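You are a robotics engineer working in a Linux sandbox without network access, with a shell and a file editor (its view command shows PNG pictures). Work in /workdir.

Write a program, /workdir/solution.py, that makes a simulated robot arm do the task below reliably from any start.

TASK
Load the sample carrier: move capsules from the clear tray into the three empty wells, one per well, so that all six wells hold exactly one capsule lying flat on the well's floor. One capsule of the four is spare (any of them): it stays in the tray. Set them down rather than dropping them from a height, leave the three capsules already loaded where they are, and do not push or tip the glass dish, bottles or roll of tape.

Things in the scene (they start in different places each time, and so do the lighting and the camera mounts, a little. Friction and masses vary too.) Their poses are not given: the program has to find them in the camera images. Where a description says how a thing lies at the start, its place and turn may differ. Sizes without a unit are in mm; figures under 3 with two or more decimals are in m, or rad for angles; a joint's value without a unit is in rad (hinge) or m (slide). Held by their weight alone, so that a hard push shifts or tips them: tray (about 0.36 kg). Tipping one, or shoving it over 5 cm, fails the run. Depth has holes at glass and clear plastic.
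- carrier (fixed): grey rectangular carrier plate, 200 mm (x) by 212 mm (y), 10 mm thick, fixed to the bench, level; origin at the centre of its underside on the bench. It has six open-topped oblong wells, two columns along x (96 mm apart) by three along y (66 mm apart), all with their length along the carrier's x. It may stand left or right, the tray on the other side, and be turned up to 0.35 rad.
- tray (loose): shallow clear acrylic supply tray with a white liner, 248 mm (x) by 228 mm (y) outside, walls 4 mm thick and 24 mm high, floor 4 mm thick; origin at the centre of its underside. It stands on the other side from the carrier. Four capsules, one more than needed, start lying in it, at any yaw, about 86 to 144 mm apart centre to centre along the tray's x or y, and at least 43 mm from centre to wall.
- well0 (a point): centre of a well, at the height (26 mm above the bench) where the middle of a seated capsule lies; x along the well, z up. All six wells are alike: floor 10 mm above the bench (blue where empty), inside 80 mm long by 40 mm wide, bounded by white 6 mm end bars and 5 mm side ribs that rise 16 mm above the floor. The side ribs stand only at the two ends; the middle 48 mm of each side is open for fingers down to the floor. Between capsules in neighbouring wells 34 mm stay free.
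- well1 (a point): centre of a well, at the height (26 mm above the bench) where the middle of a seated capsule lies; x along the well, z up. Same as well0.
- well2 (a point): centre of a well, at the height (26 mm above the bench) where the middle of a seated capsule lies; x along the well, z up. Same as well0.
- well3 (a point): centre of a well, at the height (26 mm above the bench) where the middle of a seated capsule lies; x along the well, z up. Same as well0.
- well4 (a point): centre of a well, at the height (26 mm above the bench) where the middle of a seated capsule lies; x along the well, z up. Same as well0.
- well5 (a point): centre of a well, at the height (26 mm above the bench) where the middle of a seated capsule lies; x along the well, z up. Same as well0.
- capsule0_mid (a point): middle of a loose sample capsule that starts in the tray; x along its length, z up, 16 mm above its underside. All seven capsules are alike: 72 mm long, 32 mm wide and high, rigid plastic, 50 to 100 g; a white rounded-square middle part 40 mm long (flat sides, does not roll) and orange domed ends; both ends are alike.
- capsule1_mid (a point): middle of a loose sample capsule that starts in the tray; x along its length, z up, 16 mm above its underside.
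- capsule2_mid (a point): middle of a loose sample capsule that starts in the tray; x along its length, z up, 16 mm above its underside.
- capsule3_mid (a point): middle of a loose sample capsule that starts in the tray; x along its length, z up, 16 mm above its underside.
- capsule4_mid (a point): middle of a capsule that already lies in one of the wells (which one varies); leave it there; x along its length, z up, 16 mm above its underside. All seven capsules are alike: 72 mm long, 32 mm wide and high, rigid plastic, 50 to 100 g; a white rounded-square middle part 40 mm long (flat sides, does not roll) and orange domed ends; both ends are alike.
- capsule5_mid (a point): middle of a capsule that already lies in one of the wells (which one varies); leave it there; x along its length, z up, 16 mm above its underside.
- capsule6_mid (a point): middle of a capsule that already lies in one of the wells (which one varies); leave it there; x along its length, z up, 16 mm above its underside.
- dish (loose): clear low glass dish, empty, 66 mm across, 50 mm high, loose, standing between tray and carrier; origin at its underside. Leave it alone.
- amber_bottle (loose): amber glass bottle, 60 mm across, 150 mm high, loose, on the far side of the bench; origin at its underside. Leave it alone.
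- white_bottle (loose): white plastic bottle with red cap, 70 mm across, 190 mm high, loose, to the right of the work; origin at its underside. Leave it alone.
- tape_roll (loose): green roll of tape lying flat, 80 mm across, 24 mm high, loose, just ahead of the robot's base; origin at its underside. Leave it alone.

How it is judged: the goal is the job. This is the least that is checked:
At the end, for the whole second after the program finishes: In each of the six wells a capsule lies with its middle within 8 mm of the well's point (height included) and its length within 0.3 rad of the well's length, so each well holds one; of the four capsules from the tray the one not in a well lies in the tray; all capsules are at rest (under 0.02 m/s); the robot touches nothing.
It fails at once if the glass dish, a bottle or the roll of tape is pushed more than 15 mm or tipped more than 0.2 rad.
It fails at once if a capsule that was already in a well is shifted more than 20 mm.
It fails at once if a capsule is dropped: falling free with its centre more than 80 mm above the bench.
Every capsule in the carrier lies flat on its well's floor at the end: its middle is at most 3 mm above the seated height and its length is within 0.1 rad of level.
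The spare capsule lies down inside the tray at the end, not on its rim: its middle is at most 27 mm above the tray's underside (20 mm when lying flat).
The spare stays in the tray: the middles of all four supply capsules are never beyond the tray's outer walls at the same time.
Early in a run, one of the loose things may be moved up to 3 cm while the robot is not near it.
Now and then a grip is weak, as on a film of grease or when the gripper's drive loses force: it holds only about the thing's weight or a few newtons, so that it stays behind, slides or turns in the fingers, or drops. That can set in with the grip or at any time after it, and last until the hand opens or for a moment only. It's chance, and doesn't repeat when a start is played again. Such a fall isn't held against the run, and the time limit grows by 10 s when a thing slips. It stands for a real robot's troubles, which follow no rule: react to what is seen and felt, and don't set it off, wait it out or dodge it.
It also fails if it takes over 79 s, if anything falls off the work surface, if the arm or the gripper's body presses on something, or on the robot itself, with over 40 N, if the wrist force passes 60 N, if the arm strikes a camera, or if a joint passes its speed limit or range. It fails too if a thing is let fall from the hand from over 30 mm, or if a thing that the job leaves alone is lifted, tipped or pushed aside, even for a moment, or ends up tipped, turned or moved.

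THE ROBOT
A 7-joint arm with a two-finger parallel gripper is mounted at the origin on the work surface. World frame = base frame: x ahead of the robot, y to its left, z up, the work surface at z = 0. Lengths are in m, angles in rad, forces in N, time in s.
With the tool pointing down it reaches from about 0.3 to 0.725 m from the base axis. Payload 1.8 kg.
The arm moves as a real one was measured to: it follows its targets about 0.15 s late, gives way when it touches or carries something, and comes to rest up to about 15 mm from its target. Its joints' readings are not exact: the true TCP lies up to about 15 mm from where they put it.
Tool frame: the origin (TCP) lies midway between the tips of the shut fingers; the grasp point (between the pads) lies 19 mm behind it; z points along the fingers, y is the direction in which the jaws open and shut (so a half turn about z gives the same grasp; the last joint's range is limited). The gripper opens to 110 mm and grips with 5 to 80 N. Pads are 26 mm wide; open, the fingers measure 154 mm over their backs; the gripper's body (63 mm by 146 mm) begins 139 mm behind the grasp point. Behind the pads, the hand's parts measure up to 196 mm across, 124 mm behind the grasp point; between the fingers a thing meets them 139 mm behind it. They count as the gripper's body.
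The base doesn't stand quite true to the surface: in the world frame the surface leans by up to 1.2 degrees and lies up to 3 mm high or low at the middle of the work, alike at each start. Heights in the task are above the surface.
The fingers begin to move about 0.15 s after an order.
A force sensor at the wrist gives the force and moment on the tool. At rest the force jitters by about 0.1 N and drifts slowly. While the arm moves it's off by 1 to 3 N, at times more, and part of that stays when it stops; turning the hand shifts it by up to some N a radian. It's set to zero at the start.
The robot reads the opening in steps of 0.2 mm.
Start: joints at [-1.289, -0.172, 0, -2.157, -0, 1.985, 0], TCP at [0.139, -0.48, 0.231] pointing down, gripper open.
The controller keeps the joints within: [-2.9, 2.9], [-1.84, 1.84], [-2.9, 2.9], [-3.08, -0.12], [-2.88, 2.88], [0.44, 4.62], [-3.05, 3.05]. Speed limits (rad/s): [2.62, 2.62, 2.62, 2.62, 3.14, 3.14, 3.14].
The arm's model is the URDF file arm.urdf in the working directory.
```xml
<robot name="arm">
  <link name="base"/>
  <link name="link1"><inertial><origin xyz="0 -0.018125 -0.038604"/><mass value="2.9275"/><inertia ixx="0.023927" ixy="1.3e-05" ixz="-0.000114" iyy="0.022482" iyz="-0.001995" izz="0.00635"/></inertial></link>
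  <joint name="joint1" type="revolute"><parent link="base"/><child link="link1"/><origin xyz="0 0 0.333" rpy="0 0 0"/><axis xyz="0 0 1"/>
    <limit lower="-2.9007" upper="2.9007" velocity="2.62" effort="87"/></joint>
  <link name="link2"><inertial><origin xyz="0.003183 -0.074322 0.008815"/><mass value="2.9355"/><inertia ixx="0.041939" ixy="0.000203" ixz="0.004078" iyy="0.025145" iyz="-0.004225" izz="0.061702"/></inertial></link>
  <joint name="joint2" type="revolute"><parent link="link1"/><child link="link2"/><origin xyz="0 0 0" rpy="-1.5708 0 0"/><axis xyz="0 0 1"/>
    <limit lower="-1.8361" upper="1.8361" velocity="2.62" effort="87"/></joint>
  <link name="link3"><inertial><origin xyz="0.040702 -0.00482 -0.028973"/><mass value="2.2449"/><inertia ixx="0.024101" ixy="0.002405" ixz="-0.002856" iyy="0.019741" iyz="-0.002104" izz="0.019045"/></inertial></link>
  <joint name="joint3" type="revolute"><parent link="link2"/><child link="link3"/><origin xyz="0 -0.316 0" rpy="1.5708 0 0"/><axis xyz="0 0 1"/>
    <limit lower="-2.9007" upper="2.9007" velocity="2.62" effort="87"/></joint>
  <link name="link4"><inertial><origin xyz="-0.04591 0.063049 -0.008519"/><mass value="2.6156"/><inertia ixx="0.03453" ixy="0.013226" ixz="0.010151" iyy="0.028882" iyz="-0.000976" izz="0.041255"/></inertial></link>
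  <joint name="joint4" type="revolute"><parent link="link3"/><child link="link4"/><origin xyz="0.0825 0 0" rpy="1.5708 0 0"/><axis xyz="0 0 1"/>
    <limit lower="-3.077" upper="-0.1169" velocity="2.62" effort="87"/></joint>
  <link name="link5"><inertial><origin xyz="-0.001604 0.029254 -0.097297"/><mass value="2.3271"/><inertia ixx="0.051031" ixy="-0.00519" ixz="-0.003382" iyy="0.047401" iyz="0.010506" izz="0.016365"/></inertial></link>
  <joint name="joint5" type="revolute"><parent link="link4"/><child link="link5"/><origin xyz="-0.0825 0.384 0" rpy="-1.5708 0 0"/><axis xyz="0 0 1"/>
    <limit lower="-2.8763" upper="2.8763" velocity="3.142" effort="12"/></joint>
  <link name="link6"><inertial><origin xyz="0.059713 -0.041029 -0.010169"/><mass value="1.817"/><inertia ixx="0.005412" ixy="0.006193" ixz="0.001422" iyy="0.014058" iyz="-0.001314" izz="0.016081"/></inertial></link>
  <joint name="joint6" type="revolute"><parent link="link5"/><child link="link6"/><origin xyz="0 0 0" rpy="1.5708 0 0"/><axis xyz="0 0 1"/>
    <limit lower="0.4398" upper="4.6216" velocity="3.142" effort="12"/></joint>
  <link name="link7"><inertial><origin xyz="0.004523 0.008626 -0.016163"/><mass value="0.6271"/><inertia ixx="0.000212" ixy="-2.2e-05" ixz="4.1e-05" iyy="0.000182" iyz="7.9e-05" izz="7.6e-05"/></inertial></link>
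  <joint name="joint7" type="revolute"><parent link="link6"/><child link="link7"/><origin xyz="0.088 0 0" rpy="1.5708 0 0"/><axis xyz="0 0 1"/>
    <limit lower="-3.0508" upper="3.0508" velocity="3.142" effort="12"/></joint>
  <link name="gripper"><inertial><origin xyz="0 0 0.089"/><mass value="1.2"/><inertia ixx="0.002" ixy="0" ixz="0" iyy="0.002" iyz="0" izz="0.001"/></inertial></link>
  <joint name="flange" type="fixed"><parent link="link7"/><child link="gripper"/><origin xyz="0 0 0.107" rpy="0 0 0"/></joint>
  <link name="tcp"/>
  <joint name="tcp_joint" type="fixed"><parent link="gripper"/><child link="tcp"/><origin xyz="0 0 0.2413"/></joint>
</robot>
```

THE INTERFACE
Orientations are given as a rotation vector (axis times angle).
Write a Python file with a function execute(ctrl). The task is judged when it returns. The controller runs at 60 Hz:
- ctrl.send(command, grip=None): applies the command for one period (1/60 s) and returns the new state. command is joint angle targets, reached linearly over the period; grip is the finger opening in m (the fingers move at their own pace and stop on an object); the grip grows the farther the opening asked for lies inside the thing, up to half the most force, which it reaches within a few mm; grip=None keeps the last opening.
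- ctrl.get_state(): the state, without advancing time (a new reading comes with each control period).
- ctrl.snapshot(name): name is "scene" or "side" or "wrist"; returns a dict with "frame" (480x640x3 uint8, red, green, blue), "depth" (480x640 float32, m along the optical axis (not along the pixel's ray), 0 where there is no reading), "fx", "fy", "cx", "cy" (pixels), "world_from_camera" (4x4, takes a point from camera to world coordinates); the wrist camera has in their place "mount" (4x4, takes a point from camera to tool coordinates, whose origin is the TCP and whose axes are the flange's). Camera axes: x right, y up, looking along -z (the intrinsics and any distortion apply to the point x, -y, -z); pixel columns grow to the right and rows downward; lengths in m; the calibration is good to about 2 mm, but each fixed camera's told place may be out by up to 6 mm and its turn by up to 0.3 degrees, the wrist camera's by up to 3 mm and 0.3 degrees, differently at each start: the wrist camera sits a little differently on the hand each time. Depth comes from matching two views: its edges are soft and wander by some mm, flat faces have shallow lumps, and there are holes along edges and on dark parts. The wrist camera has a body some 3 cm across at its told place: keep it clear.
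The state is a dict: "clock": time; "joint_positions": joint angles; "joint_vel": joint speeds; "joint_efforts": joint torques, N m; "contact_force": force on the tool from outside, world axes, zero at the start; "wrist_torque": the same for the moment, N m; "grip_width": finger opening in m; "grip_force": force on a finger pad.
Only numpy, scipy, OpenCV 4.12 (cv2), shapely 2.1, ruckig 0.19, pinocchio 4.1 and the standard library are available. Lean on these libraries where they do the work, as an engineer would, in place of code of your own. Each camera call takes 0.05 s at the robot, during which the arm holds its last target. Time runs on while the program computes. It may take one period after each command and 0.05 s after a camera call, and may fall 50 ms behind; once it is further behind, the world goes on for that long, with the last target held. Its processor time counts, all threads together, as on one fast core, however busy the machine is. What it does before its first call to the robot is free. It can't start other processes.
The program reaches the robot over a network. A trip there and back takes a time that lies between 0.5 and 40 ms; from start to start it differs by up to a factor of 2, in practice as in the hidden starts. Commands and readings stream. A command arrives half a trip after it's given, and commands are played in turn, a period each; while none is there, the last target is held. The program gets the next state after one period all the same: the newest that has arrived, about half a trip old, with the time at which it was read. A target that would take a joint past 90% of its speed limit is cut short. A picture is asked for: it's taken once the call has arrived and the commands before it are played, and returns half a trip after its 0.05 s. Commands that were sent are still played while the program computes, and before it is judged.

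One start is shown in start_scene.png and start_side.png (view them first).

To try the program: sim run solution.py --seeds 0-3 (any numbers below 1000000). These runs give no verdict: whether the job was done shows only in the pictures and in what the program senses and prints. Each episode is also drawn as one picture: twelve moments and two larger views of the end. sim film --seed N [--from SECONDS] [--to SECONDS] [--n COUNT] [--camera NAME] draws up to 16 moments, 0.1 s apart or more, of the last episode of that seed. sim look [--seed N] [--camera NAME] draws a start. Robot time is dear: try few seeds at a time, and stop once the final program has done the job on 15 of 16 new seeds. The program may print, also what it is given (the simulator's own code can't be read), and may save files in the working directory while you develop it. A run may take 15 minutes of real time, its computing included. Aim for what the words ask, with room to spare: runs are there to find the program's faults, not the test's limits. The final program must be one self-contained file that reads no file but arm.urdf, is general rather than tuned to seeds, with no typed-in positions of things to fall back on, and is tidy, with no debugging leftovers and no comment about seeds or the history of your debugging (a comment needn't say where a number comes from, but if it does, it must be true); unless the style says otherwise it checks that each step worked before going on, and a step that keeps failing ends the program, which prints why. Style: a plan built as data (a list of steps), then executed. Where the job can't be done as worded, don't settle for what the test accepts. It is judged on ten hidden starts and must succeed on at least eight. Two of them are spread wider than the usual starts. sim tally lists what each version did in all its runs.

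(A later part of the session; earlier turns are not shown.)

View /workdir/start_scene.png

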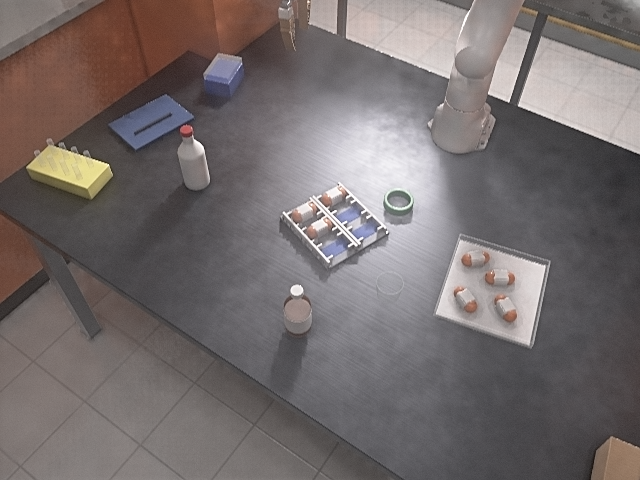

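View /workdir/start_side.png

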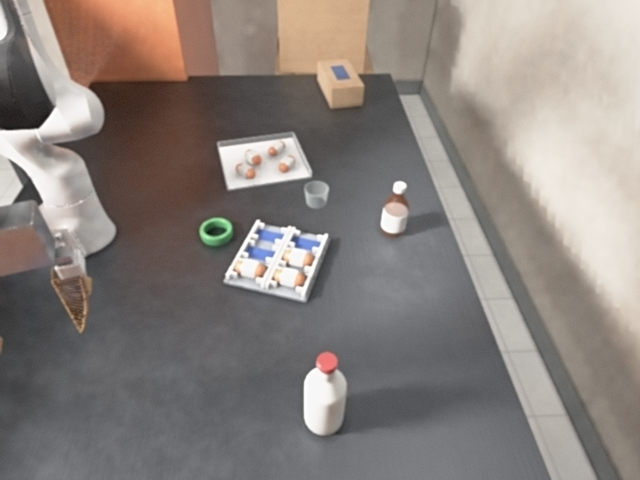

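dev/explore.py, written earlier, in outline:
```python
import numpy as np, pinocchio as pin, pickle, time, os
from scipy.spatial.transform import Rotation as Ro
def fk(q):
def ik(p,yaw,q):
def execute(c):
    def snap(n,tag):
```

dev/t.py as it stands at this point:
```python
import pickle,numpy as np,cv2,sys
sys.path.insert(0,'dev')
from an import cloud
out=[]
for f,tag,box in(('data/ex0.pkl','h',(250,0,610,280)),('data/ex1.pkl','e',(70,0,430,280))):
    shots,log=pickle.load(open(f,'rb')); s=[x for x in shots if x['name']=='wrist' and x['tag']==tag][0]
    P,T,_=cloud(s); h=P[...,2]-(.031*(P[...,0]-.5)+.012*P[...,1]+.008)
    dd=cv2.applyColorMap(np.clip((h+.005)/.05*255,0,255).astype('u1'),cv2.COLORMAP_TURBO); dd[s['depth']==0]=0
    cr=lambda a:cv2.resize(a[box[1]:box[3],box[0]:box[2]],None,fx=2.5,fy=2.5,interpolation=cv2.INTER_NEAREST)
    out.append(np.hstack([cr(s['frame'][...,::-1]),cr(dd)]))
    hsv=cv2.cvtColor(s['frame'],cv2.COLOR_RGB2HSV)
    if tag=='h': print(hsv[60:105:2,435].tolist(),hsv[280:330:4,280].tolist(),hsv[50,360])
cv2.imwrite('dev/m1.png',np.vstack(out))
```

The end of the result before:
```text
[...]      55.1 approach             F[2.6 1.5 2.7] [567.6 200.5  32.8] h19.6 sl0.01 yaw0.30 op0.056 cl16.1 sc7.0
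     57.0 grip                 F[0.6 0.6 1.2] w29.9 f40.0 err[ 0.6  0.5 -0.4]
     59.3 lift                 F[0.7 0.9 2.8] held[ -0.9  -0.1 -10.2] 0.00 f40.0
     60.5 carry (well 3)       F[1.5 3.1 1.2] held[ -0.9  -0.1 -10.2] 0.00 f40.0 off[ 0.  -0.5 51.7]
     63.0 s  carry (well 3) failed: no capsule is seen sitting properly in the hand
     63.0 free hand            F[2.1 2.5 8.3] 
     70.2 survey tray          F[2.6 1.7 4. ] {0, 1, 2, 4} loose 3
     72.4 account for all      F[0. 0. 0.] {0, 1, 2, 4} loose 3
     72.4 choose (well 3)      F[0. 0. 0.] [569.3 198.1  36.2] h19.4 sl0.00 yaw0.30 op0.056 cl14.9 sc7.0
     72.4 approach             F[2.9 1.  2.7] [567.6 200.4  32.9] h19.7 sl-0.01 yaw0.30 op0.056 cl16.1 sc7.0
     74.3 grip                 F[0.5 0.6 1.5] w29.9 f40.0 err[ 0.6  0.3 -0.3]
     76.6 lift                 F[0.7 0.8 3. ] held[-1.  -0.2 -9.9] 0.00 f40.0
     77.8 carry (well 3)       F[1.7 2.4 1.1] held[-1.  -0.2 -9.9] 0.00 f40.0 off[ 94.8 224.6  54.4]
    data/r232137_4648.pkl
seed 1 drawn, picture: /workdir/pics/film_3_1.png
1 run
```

```bash
cd /workdir; cat > dev/lib.py <<'E'
import sys,pickle,time,glob; sys.path.insert(0,'dev')
exec(open('solution.py').read())
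from explore import fk
np.set_printoptions(precision=1,suppress=True,linewidth=170)
def views(f):
    shots,log=pickle.load(open(f,'rb')); dy=0; first=True
    for s in shots:
        if s['name']!='wrist': continue
        T=fk(s['state']['joint_positions']); M=s['mount'].copy(); M[1,3]+=dy
        v=View(s,T@M,T,s['state']['grip_width'])
        if first: dy=-finger_offset(v,.1105); first=False
        v.tag=s['tag']; v.t=s['state']['clock']; yield v
def draw(v,cs,box=(170,120,470,390),z=2):
    im=v.rgb[...,::-1].copy(); im=cv2.resize(im,None,fx=z,fy=z,interpolation=cv2.INTER_CUBIC)
    P=lambda p:(np.array(p)+.5)*z-.5
    for c in cv2.findContours(v.hand.astype('u1'),cv2.RETR_LIST,cv2.CHAIN_APPROX_NONE)[0]: cv2.polylines(im,[P(c).astype('i4')],True,(0,255,255))
    for c in cv2.findContours(v.orange().astype('u1'),cv2.RETR_LIST,cv2.CHAIN_APPROX_NONE)[0]: cv2.polylines(im,[P(c).astype('i4')],True,(255,0,0))
    for c in cs:
        for e in(-1,1):
            p=c.centre+e*.02*c.axis; cv2.circle(im,tuple((P(v.project(p))*8).astype(int)),int(8*z*.016*359/np.linalg.norm(p-v.eye)),(0,255,0),1,cv2.LINE_AA,3)
    im=im[int(box[1]*z):int(box[3]*z),int(box[0]*z):int(box[2]*z)].copy(); cv2.putText(im,f'{v.t:.1f} {v.tag}',(5,20),0,.6,(0,255,0),2); return im
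def grid(ims,n,fn='dev/m1.png'):
    ims=ims+[ims[0]*0]*(-len(ims)%n); cv2.imwrite(fn,np.vstack([np.hstack(ims[i:i+n]) for i in range(0,len(ims),n)]))
E
cat > dev/t.py <<'E'
exec(open('dev/lib.py').read())
f='data/r232137_4648.pkl'
grid([draw(v,find_capsules(v)) for v in views(f) if v.tag[:4] in('appr','lift','carr','alig','chec') and v.t<30],3)
_,log=pickle.load(open(f,'rb'))
for q,st,g,tag,p in log:
    if 13.9<st['clock']<16.6: print(round(st['clock'],2),tag,p[:3]*1e3,fk(st['joint_positions'])[:3,3]*1e3,st['contact_force'],round(st['grip_width']*1e3,1),round(st['grip_force'],1))
E
python3 dev/t.py | awk 'NR%2==0'
```

View /workdir/dev/m1.png

```text
13.93 align (well 2) [ 426.9 -178.1   46.4] [ 428.2 -178.3   46.5] [ 0.1  1.3 -0.5] 29.9 40.0
13.97 align (well 2) [ 426.9 -178.1   46.4] [ 428.  -178.3   46.6] [ 0.1  1.4 -0.5] 29.9 40.0
14.0 align (well 2) [ 426.9 -178.1   46.4] [ 427.9 -178.2   46.7] [ 0.2  1.3 -0.5] 29.9 40.0
14.03 align (well 2) [ 426.9 -178.1   46.4] [ 427.8 -178.2   46.6] [ 0.3  1.3 -0.6] 29.9 40.0
14.14 set down (well 2) [ 426.9 -178.1   46.4] [ 427.5 -178.    46.5] [-0.   1.3 -0.6] 29.9 40.0
14.18 set down (well 2) [ 426.9 -178.1   46.3] [ 427.5 -178.1   46.6] [ 0.1  1.3 -0.5] 29.9 40.0
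14.21 set down (well 2) [ 426.9 -178.1   46.1] [ 427.5 -178.    46.6] [ 0.1  1.3 -0.5] 29.9 40.0
14.24 set down (well 2) [ 426.9 -178.1   45.8] [ 427.5 -178.1   46.6] [ 0.2  1.4 -0.5] 29.9 40.0
14.28 set down (well 2) [ 426.9 -178.    45.1] [ 427.5 -178.    46.5] [ 0.1  1.4 -0.5] 29.9 40.0
14.31 set down (well 2) [ 426.9 -178.    44. ] [ 427.4 -178.    46.4] [ 0.3  1.3 -0.1] 29.9 40.0
14.34 set down (well 2) [ 426.9 -177.9   42.6] [ 427.2 -177.9   46.1] [0.2 1.2 0.3] 29.9 40.0
14.38 set down (well 2) [ 426.9 -177.9   40.9] [ 426.7 -177.7   45.4] [0.1 1.2 0.5] 29.9 40.0
14.41 set down (well 2) [ 426.9 -177.8   39. ] [ 426.2 -177.5   44.3] [0.1 1.5 0.2] 29.9 40.0
14.44 set down (well 2) [ 426.9 -177.7   37. ] [ 425.8 -177.4   42.8] [-0.   1.5 -0.3] 29.9 40.0
14.47 set down (well 2) [ 426.9 -177.7   35. ] [ 425.5 -177.3   40.9] [-0.2  1.8 -0.2] 29.9 40.0
14.51 set down (well 2) [ 426.8 -177.6   33. ] [ 425.3 -177.2   38.8] [ 0.   1.6 -0.5] 29.9 40.0
14.54 set down (well 2) [ 426.8 -177.5   31.2] [ 425.2 -177.2   36.6] [ 0.1  1.6 -0.3] 29.9 40.0
14.57 set down (well 2) [ 426.8 -177.5   29.7] [ 425.2 -177.2   34.3] [-0.2  1.7 -0.6] 29.9 40.0
14.61 set down (well 2) [ 426.8 -177.4   28.5] [ 425.3 -177.2   32.1] [ 0.2  1.5 -0.7] 29.9 40.0
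14.64 set down (well 2) [ 426.8 -177.4   27.6] [ 425.5 -177.3   30. ] [ 0.1  1.5 -0.6] 29.9 40.0
14.68 set down (well 2) [ 426.8 -177.4   27.1] [ 425.8 -177.4   28.3] [ 0.3  1.4 -1.2] 29.9 40.0
14.71 set down (well 2) [ 426.8 -177.4   26.9] [ 426.  -177.5   26.9] [ 0.3  1.3 -1.1] 29.9 40.0
14.74 set down (well 2) [ 426.8 -177.4   26.8] [ 426.3 -177.6   25.9] [ 0.3  1.  -1. ] 29.9 40.0
14.78 set down (well 2) [ 426.8 -177.4   26.8] [ 426.4 -177.7   25.4] [ 0.4  1.2 -1.1] 29.9 40.0
14.81 set down (well 2) [ 426.8 -177.4   26.8] [ 426.5 -177.7   25.1] [ 0.2  1.2 -1. ] 29.9 40.0
14.84 set down (well 2) [ 426.8 -177.4   26.7] [ 426.5 -177.7   25.2] [-0.1  1.4 -0.3] 29.9 40.0
14.88 set down (well 2) [ 426.8 -177.4   26.6] [ 426.7 -177.8   25.3] [ 0.3  1.2 -0.3] 29.9 40.0
14.91 set down (well 2) [ 426.8 -177.4   26.4] [ 426.9 -177.9   25.5] [ 0.2  1.2 -0.3] 29.9 40.0
14.94 set down (well 2) [ 426.9 -177.4   26. ] [ 427.1 -178.    25.6] [ 0.1  1.2 -0.5] 29.9 40.0
14.97 set down (well 2) [ 426.9 -177.4   25.5] [ 427.2 -178.    25.6] [ 0.3  1.2 -0.2] 29.9 40.0
15.01 set down (well 2) [ 426.9 -177.4   25. ] [ 427.1 -178.    25.6] [-0.   1.2 -0.4] 29.9 40.0
15.04 set down (well 2) [ 426.9 -177.4   24.4] [ 427.1 -177.9   25.5] [ 0.2  1.2 -0.3] 29.9 40.0
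15.07 set down (well 2) [ 426.9 -177.4   23.8] [ 427.  -177.8   25.3] [ 0.3  1.2 -0.3] 29.9 40.0
15.11 set down (well 2) [ 426.9 -177.4   23.2] [ 426.9 -177.7   25. ] [ 0.1  1.  -0.4] 29.9 40.0
15.14 set down (well 2) [ 426.9 -177.4   22.6] [ 426.7 -177.6   24.7] [ 0.1  1.1 -0.3] 29.9 40.0
15.18 set down (well 2) [ 426.9 -177.4   22. ] [ 426.6 -177.6   24.3] [ 0.1  1.2 -0.4] 29.9 40.0
15.21 set down (well 2) [ 427.  -177.4   21.4] [ 426.6 -177.5   23.9] [-0.   1.1 -0.5] 29.9 40.0
15.24 set down (well 2) [ 427.  -177.4   20.8] [ 426.6 -177.6   23.4] [ 0.2  1.3 -0.5] 29.9 40.0
15.28 set down (well 2) [ 427.  -177.4   20.2] [ 426.6 -177.6   22.7] [ 0.   1.5 -0.5] 29.9 40.0
15.31 set down (well 2) [ 427.  -177.4   19.6] [ 426.7 -177.6   22. ] [ 0.1  1.4 -0.6] 29.9 40.0
15.34 set down (well 2) [ 427.  -177.4   19. ] [ 426.8 -177.6   21.3] [ 0.2  1.1 -0.4] 29.9 40.0
15.38 set down (well 2) [ 427.  -177.4   18.4] [ 427.  -177.7   21.1] [0.5 0.7 0.8] 29.9 40.0
15.41 set down (well 2) [ 427.  -177.4   18.4] [ 427.3 -177.8   21.1] [0.2 1.1 2.9] 29.9 40.0
15.44 set down (well 2) [ 427.  -177.4   18.5] [ 427.4 -177.9   21.1] [-0.5  1.4  4.3] 29.9 40.0
15.47 set down (well 2) [ 427.  -177.4   18.7] [ 427.5 -177.9   21.2] [-0.2  1.1  3. ] 29.9 40.0
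15.51 set down (well 2) [ 427.  -177.4   19.1] [ 427.4 -177.9   21.1] [0.6 1.2 2.5] 29.9 40.0
15.54 set down (well 2) [ 427.  -177.4   19.5] [ 427.4 -177.9   21.2] [0.3 1.1 1. ] 29.9 40.0
15.57 set down (well 2) [ 427.  -177.4   19.8] [ 427.4 -177.8   21.1] [0.2 1.1 0.8] 29.9 40.0
15.61 set down (well 2) [ 427.  -177.4   20. ] [ 427.4 -177.8   21.1] [0.3 1.1 0.9] 29.9 40.0
15.64 set down (well 2) [ 427.  -177.4   20. ] [ 427.4 -177.8   21.1] [0.2 1.1 1. ] 29.9 40.0
15.68 release [ 427.  -177.4   20. ] [ 427.4 -177.8   21.1] [0.5 1.  1.5] 29.9 40.0
15.71 release [ 427.  -177.4   20. ] [ 427.4 -177.8   21.1] [0.4 1.  2. ] 29.9 40.0
15.74 release [ 427.  -177.4   20. ] [ 427.4 -177.8   21.1] [0.3 1.1 2.2] 29.9 40.0
15.78 release [ 427.  -177.4   20. ] [ 427.4 -177.8   21.1] [0.2 1.1 2.2] 29.9 40.0
15.81 release [ 427.  -177.4   20. ] [ 427.4 -177.8   21.1] [0.2 1.2 2.3] 29.9 40.0
15.84 release [ 427.  -177.4   20. ] [ 427.4 -177.8   21.1] [0.1 1.1 1. ] 33.0 0.0
15.88 release [ 427.  -177.4   20. ] [ 427.3 -177.8   21. ] [-0.2  1.3 -0.2] 39.3 0.0
15.91 release [ 427.  -177.4   20. ] [ 427.3 -177.8   20.9] [-0.   1.4 -0.1] 42.8 0.0
15.94 release [ 427.  -177.4   20. ] [ 427.2 -177.7   20.9] [ 0.2  1.2 -0. ] 44.3 0.0
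15.97 release [ 427.  -177.4   20. ] [ 427.2 -177.7   20.9] [0.2 1.2 0.1] 45.1 0.0
16.01 release [ 427.  -177.4   20. ] [ 427.2 -177.7   20.9] [0.1 1.1 0. ] 45.7 0.0
16.04 release [ 427.  -177.4   20. ] [ 427.2 -177.7   20.9] [ 0.   1.2 -0.1] 45.8 0.0
16.07 release [ 427.  -177.4   20. ] [ 427.2 -177.7   20.9] [0.1 1.2 0.1] 45.8 0.0
16.11 release [ 427.  -177.4   20. ] [ 427.2 -177.7   20.9] [ 0.   1.1 -0. ] 46.0 0.0
16.14 release [ 427.  -177.4   20.1] [ 427.2 -177.7   20.9] [0.1 1.2 0. ] 46.0 0.0
16.18 release [ 427.  -177.4   20.5] [ 427.2 -177.7   20.9] [0.1 1.2 0. ] 46.0 0.0
16.21 release [ 427.  -177.4   21.3] [ 427.2 -177.7   20.8] [ 0.1  1.1 -0.1] 46.0 0.0
16.24 release [ 426.9 -177.4   22.6] [ 427.2 -177.7   20.8] [-0.2  1.4  0. ] 46.0 0.0
16.27 release [ 426.9 -177.4   24.8] [ 427.2 -177.7   20.9] [ 0.   1.3 -0.3] 46.0 0.0
16.31 release [ 426.8 -177.4   27.7] [ 427.4 -177.8   21.2] [ 0.1  1.4 -0.8] 46.0 0.0
16.34 release [ 426.7 -177.4   31.3] [ 427.8 -177.9   22.2] [-0.   1.2 -1.2] 46.0 0.0
16.38 release [ 426.6 -177.4   35.5] [ 428.1 -178.    23.8] [ 0.   1.2 -1.3] 46.0 0.0
16.41 release [ 426.5 -177.4   40. ] [ 428.3 -178.1   26.4] [ 0.1  1.3 -1.8] 46.0 0.0
16.44 release [ 426.4 -177.4   44.6] [ 428.5 -178.1   29.8] [ 0.   1.4 -1.3] 46.0 0.0
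16.48 release [ 426.3 -177.3   49.4] [ 428.6 -178.1   34.1] [-0.2  1.3 -1.7] 46.0 0.0
16.51 release [ 426.2 -177.3   53.9] [ 428.7 -178.1   39. ] [-0.3  0.8 -1.3] 46.0 0.0
16.54 release [ 426.1 -177.3   58.1] [ 428.7 -178.    44.4] [-0.1  0.9 -0.7] 46.0 0.0
16.57 release [ 426.  -177.3   61.8] [ 428.6 -177.8   50. ] [ 0.4  1.6 -0.3] 46.0 0.0
```

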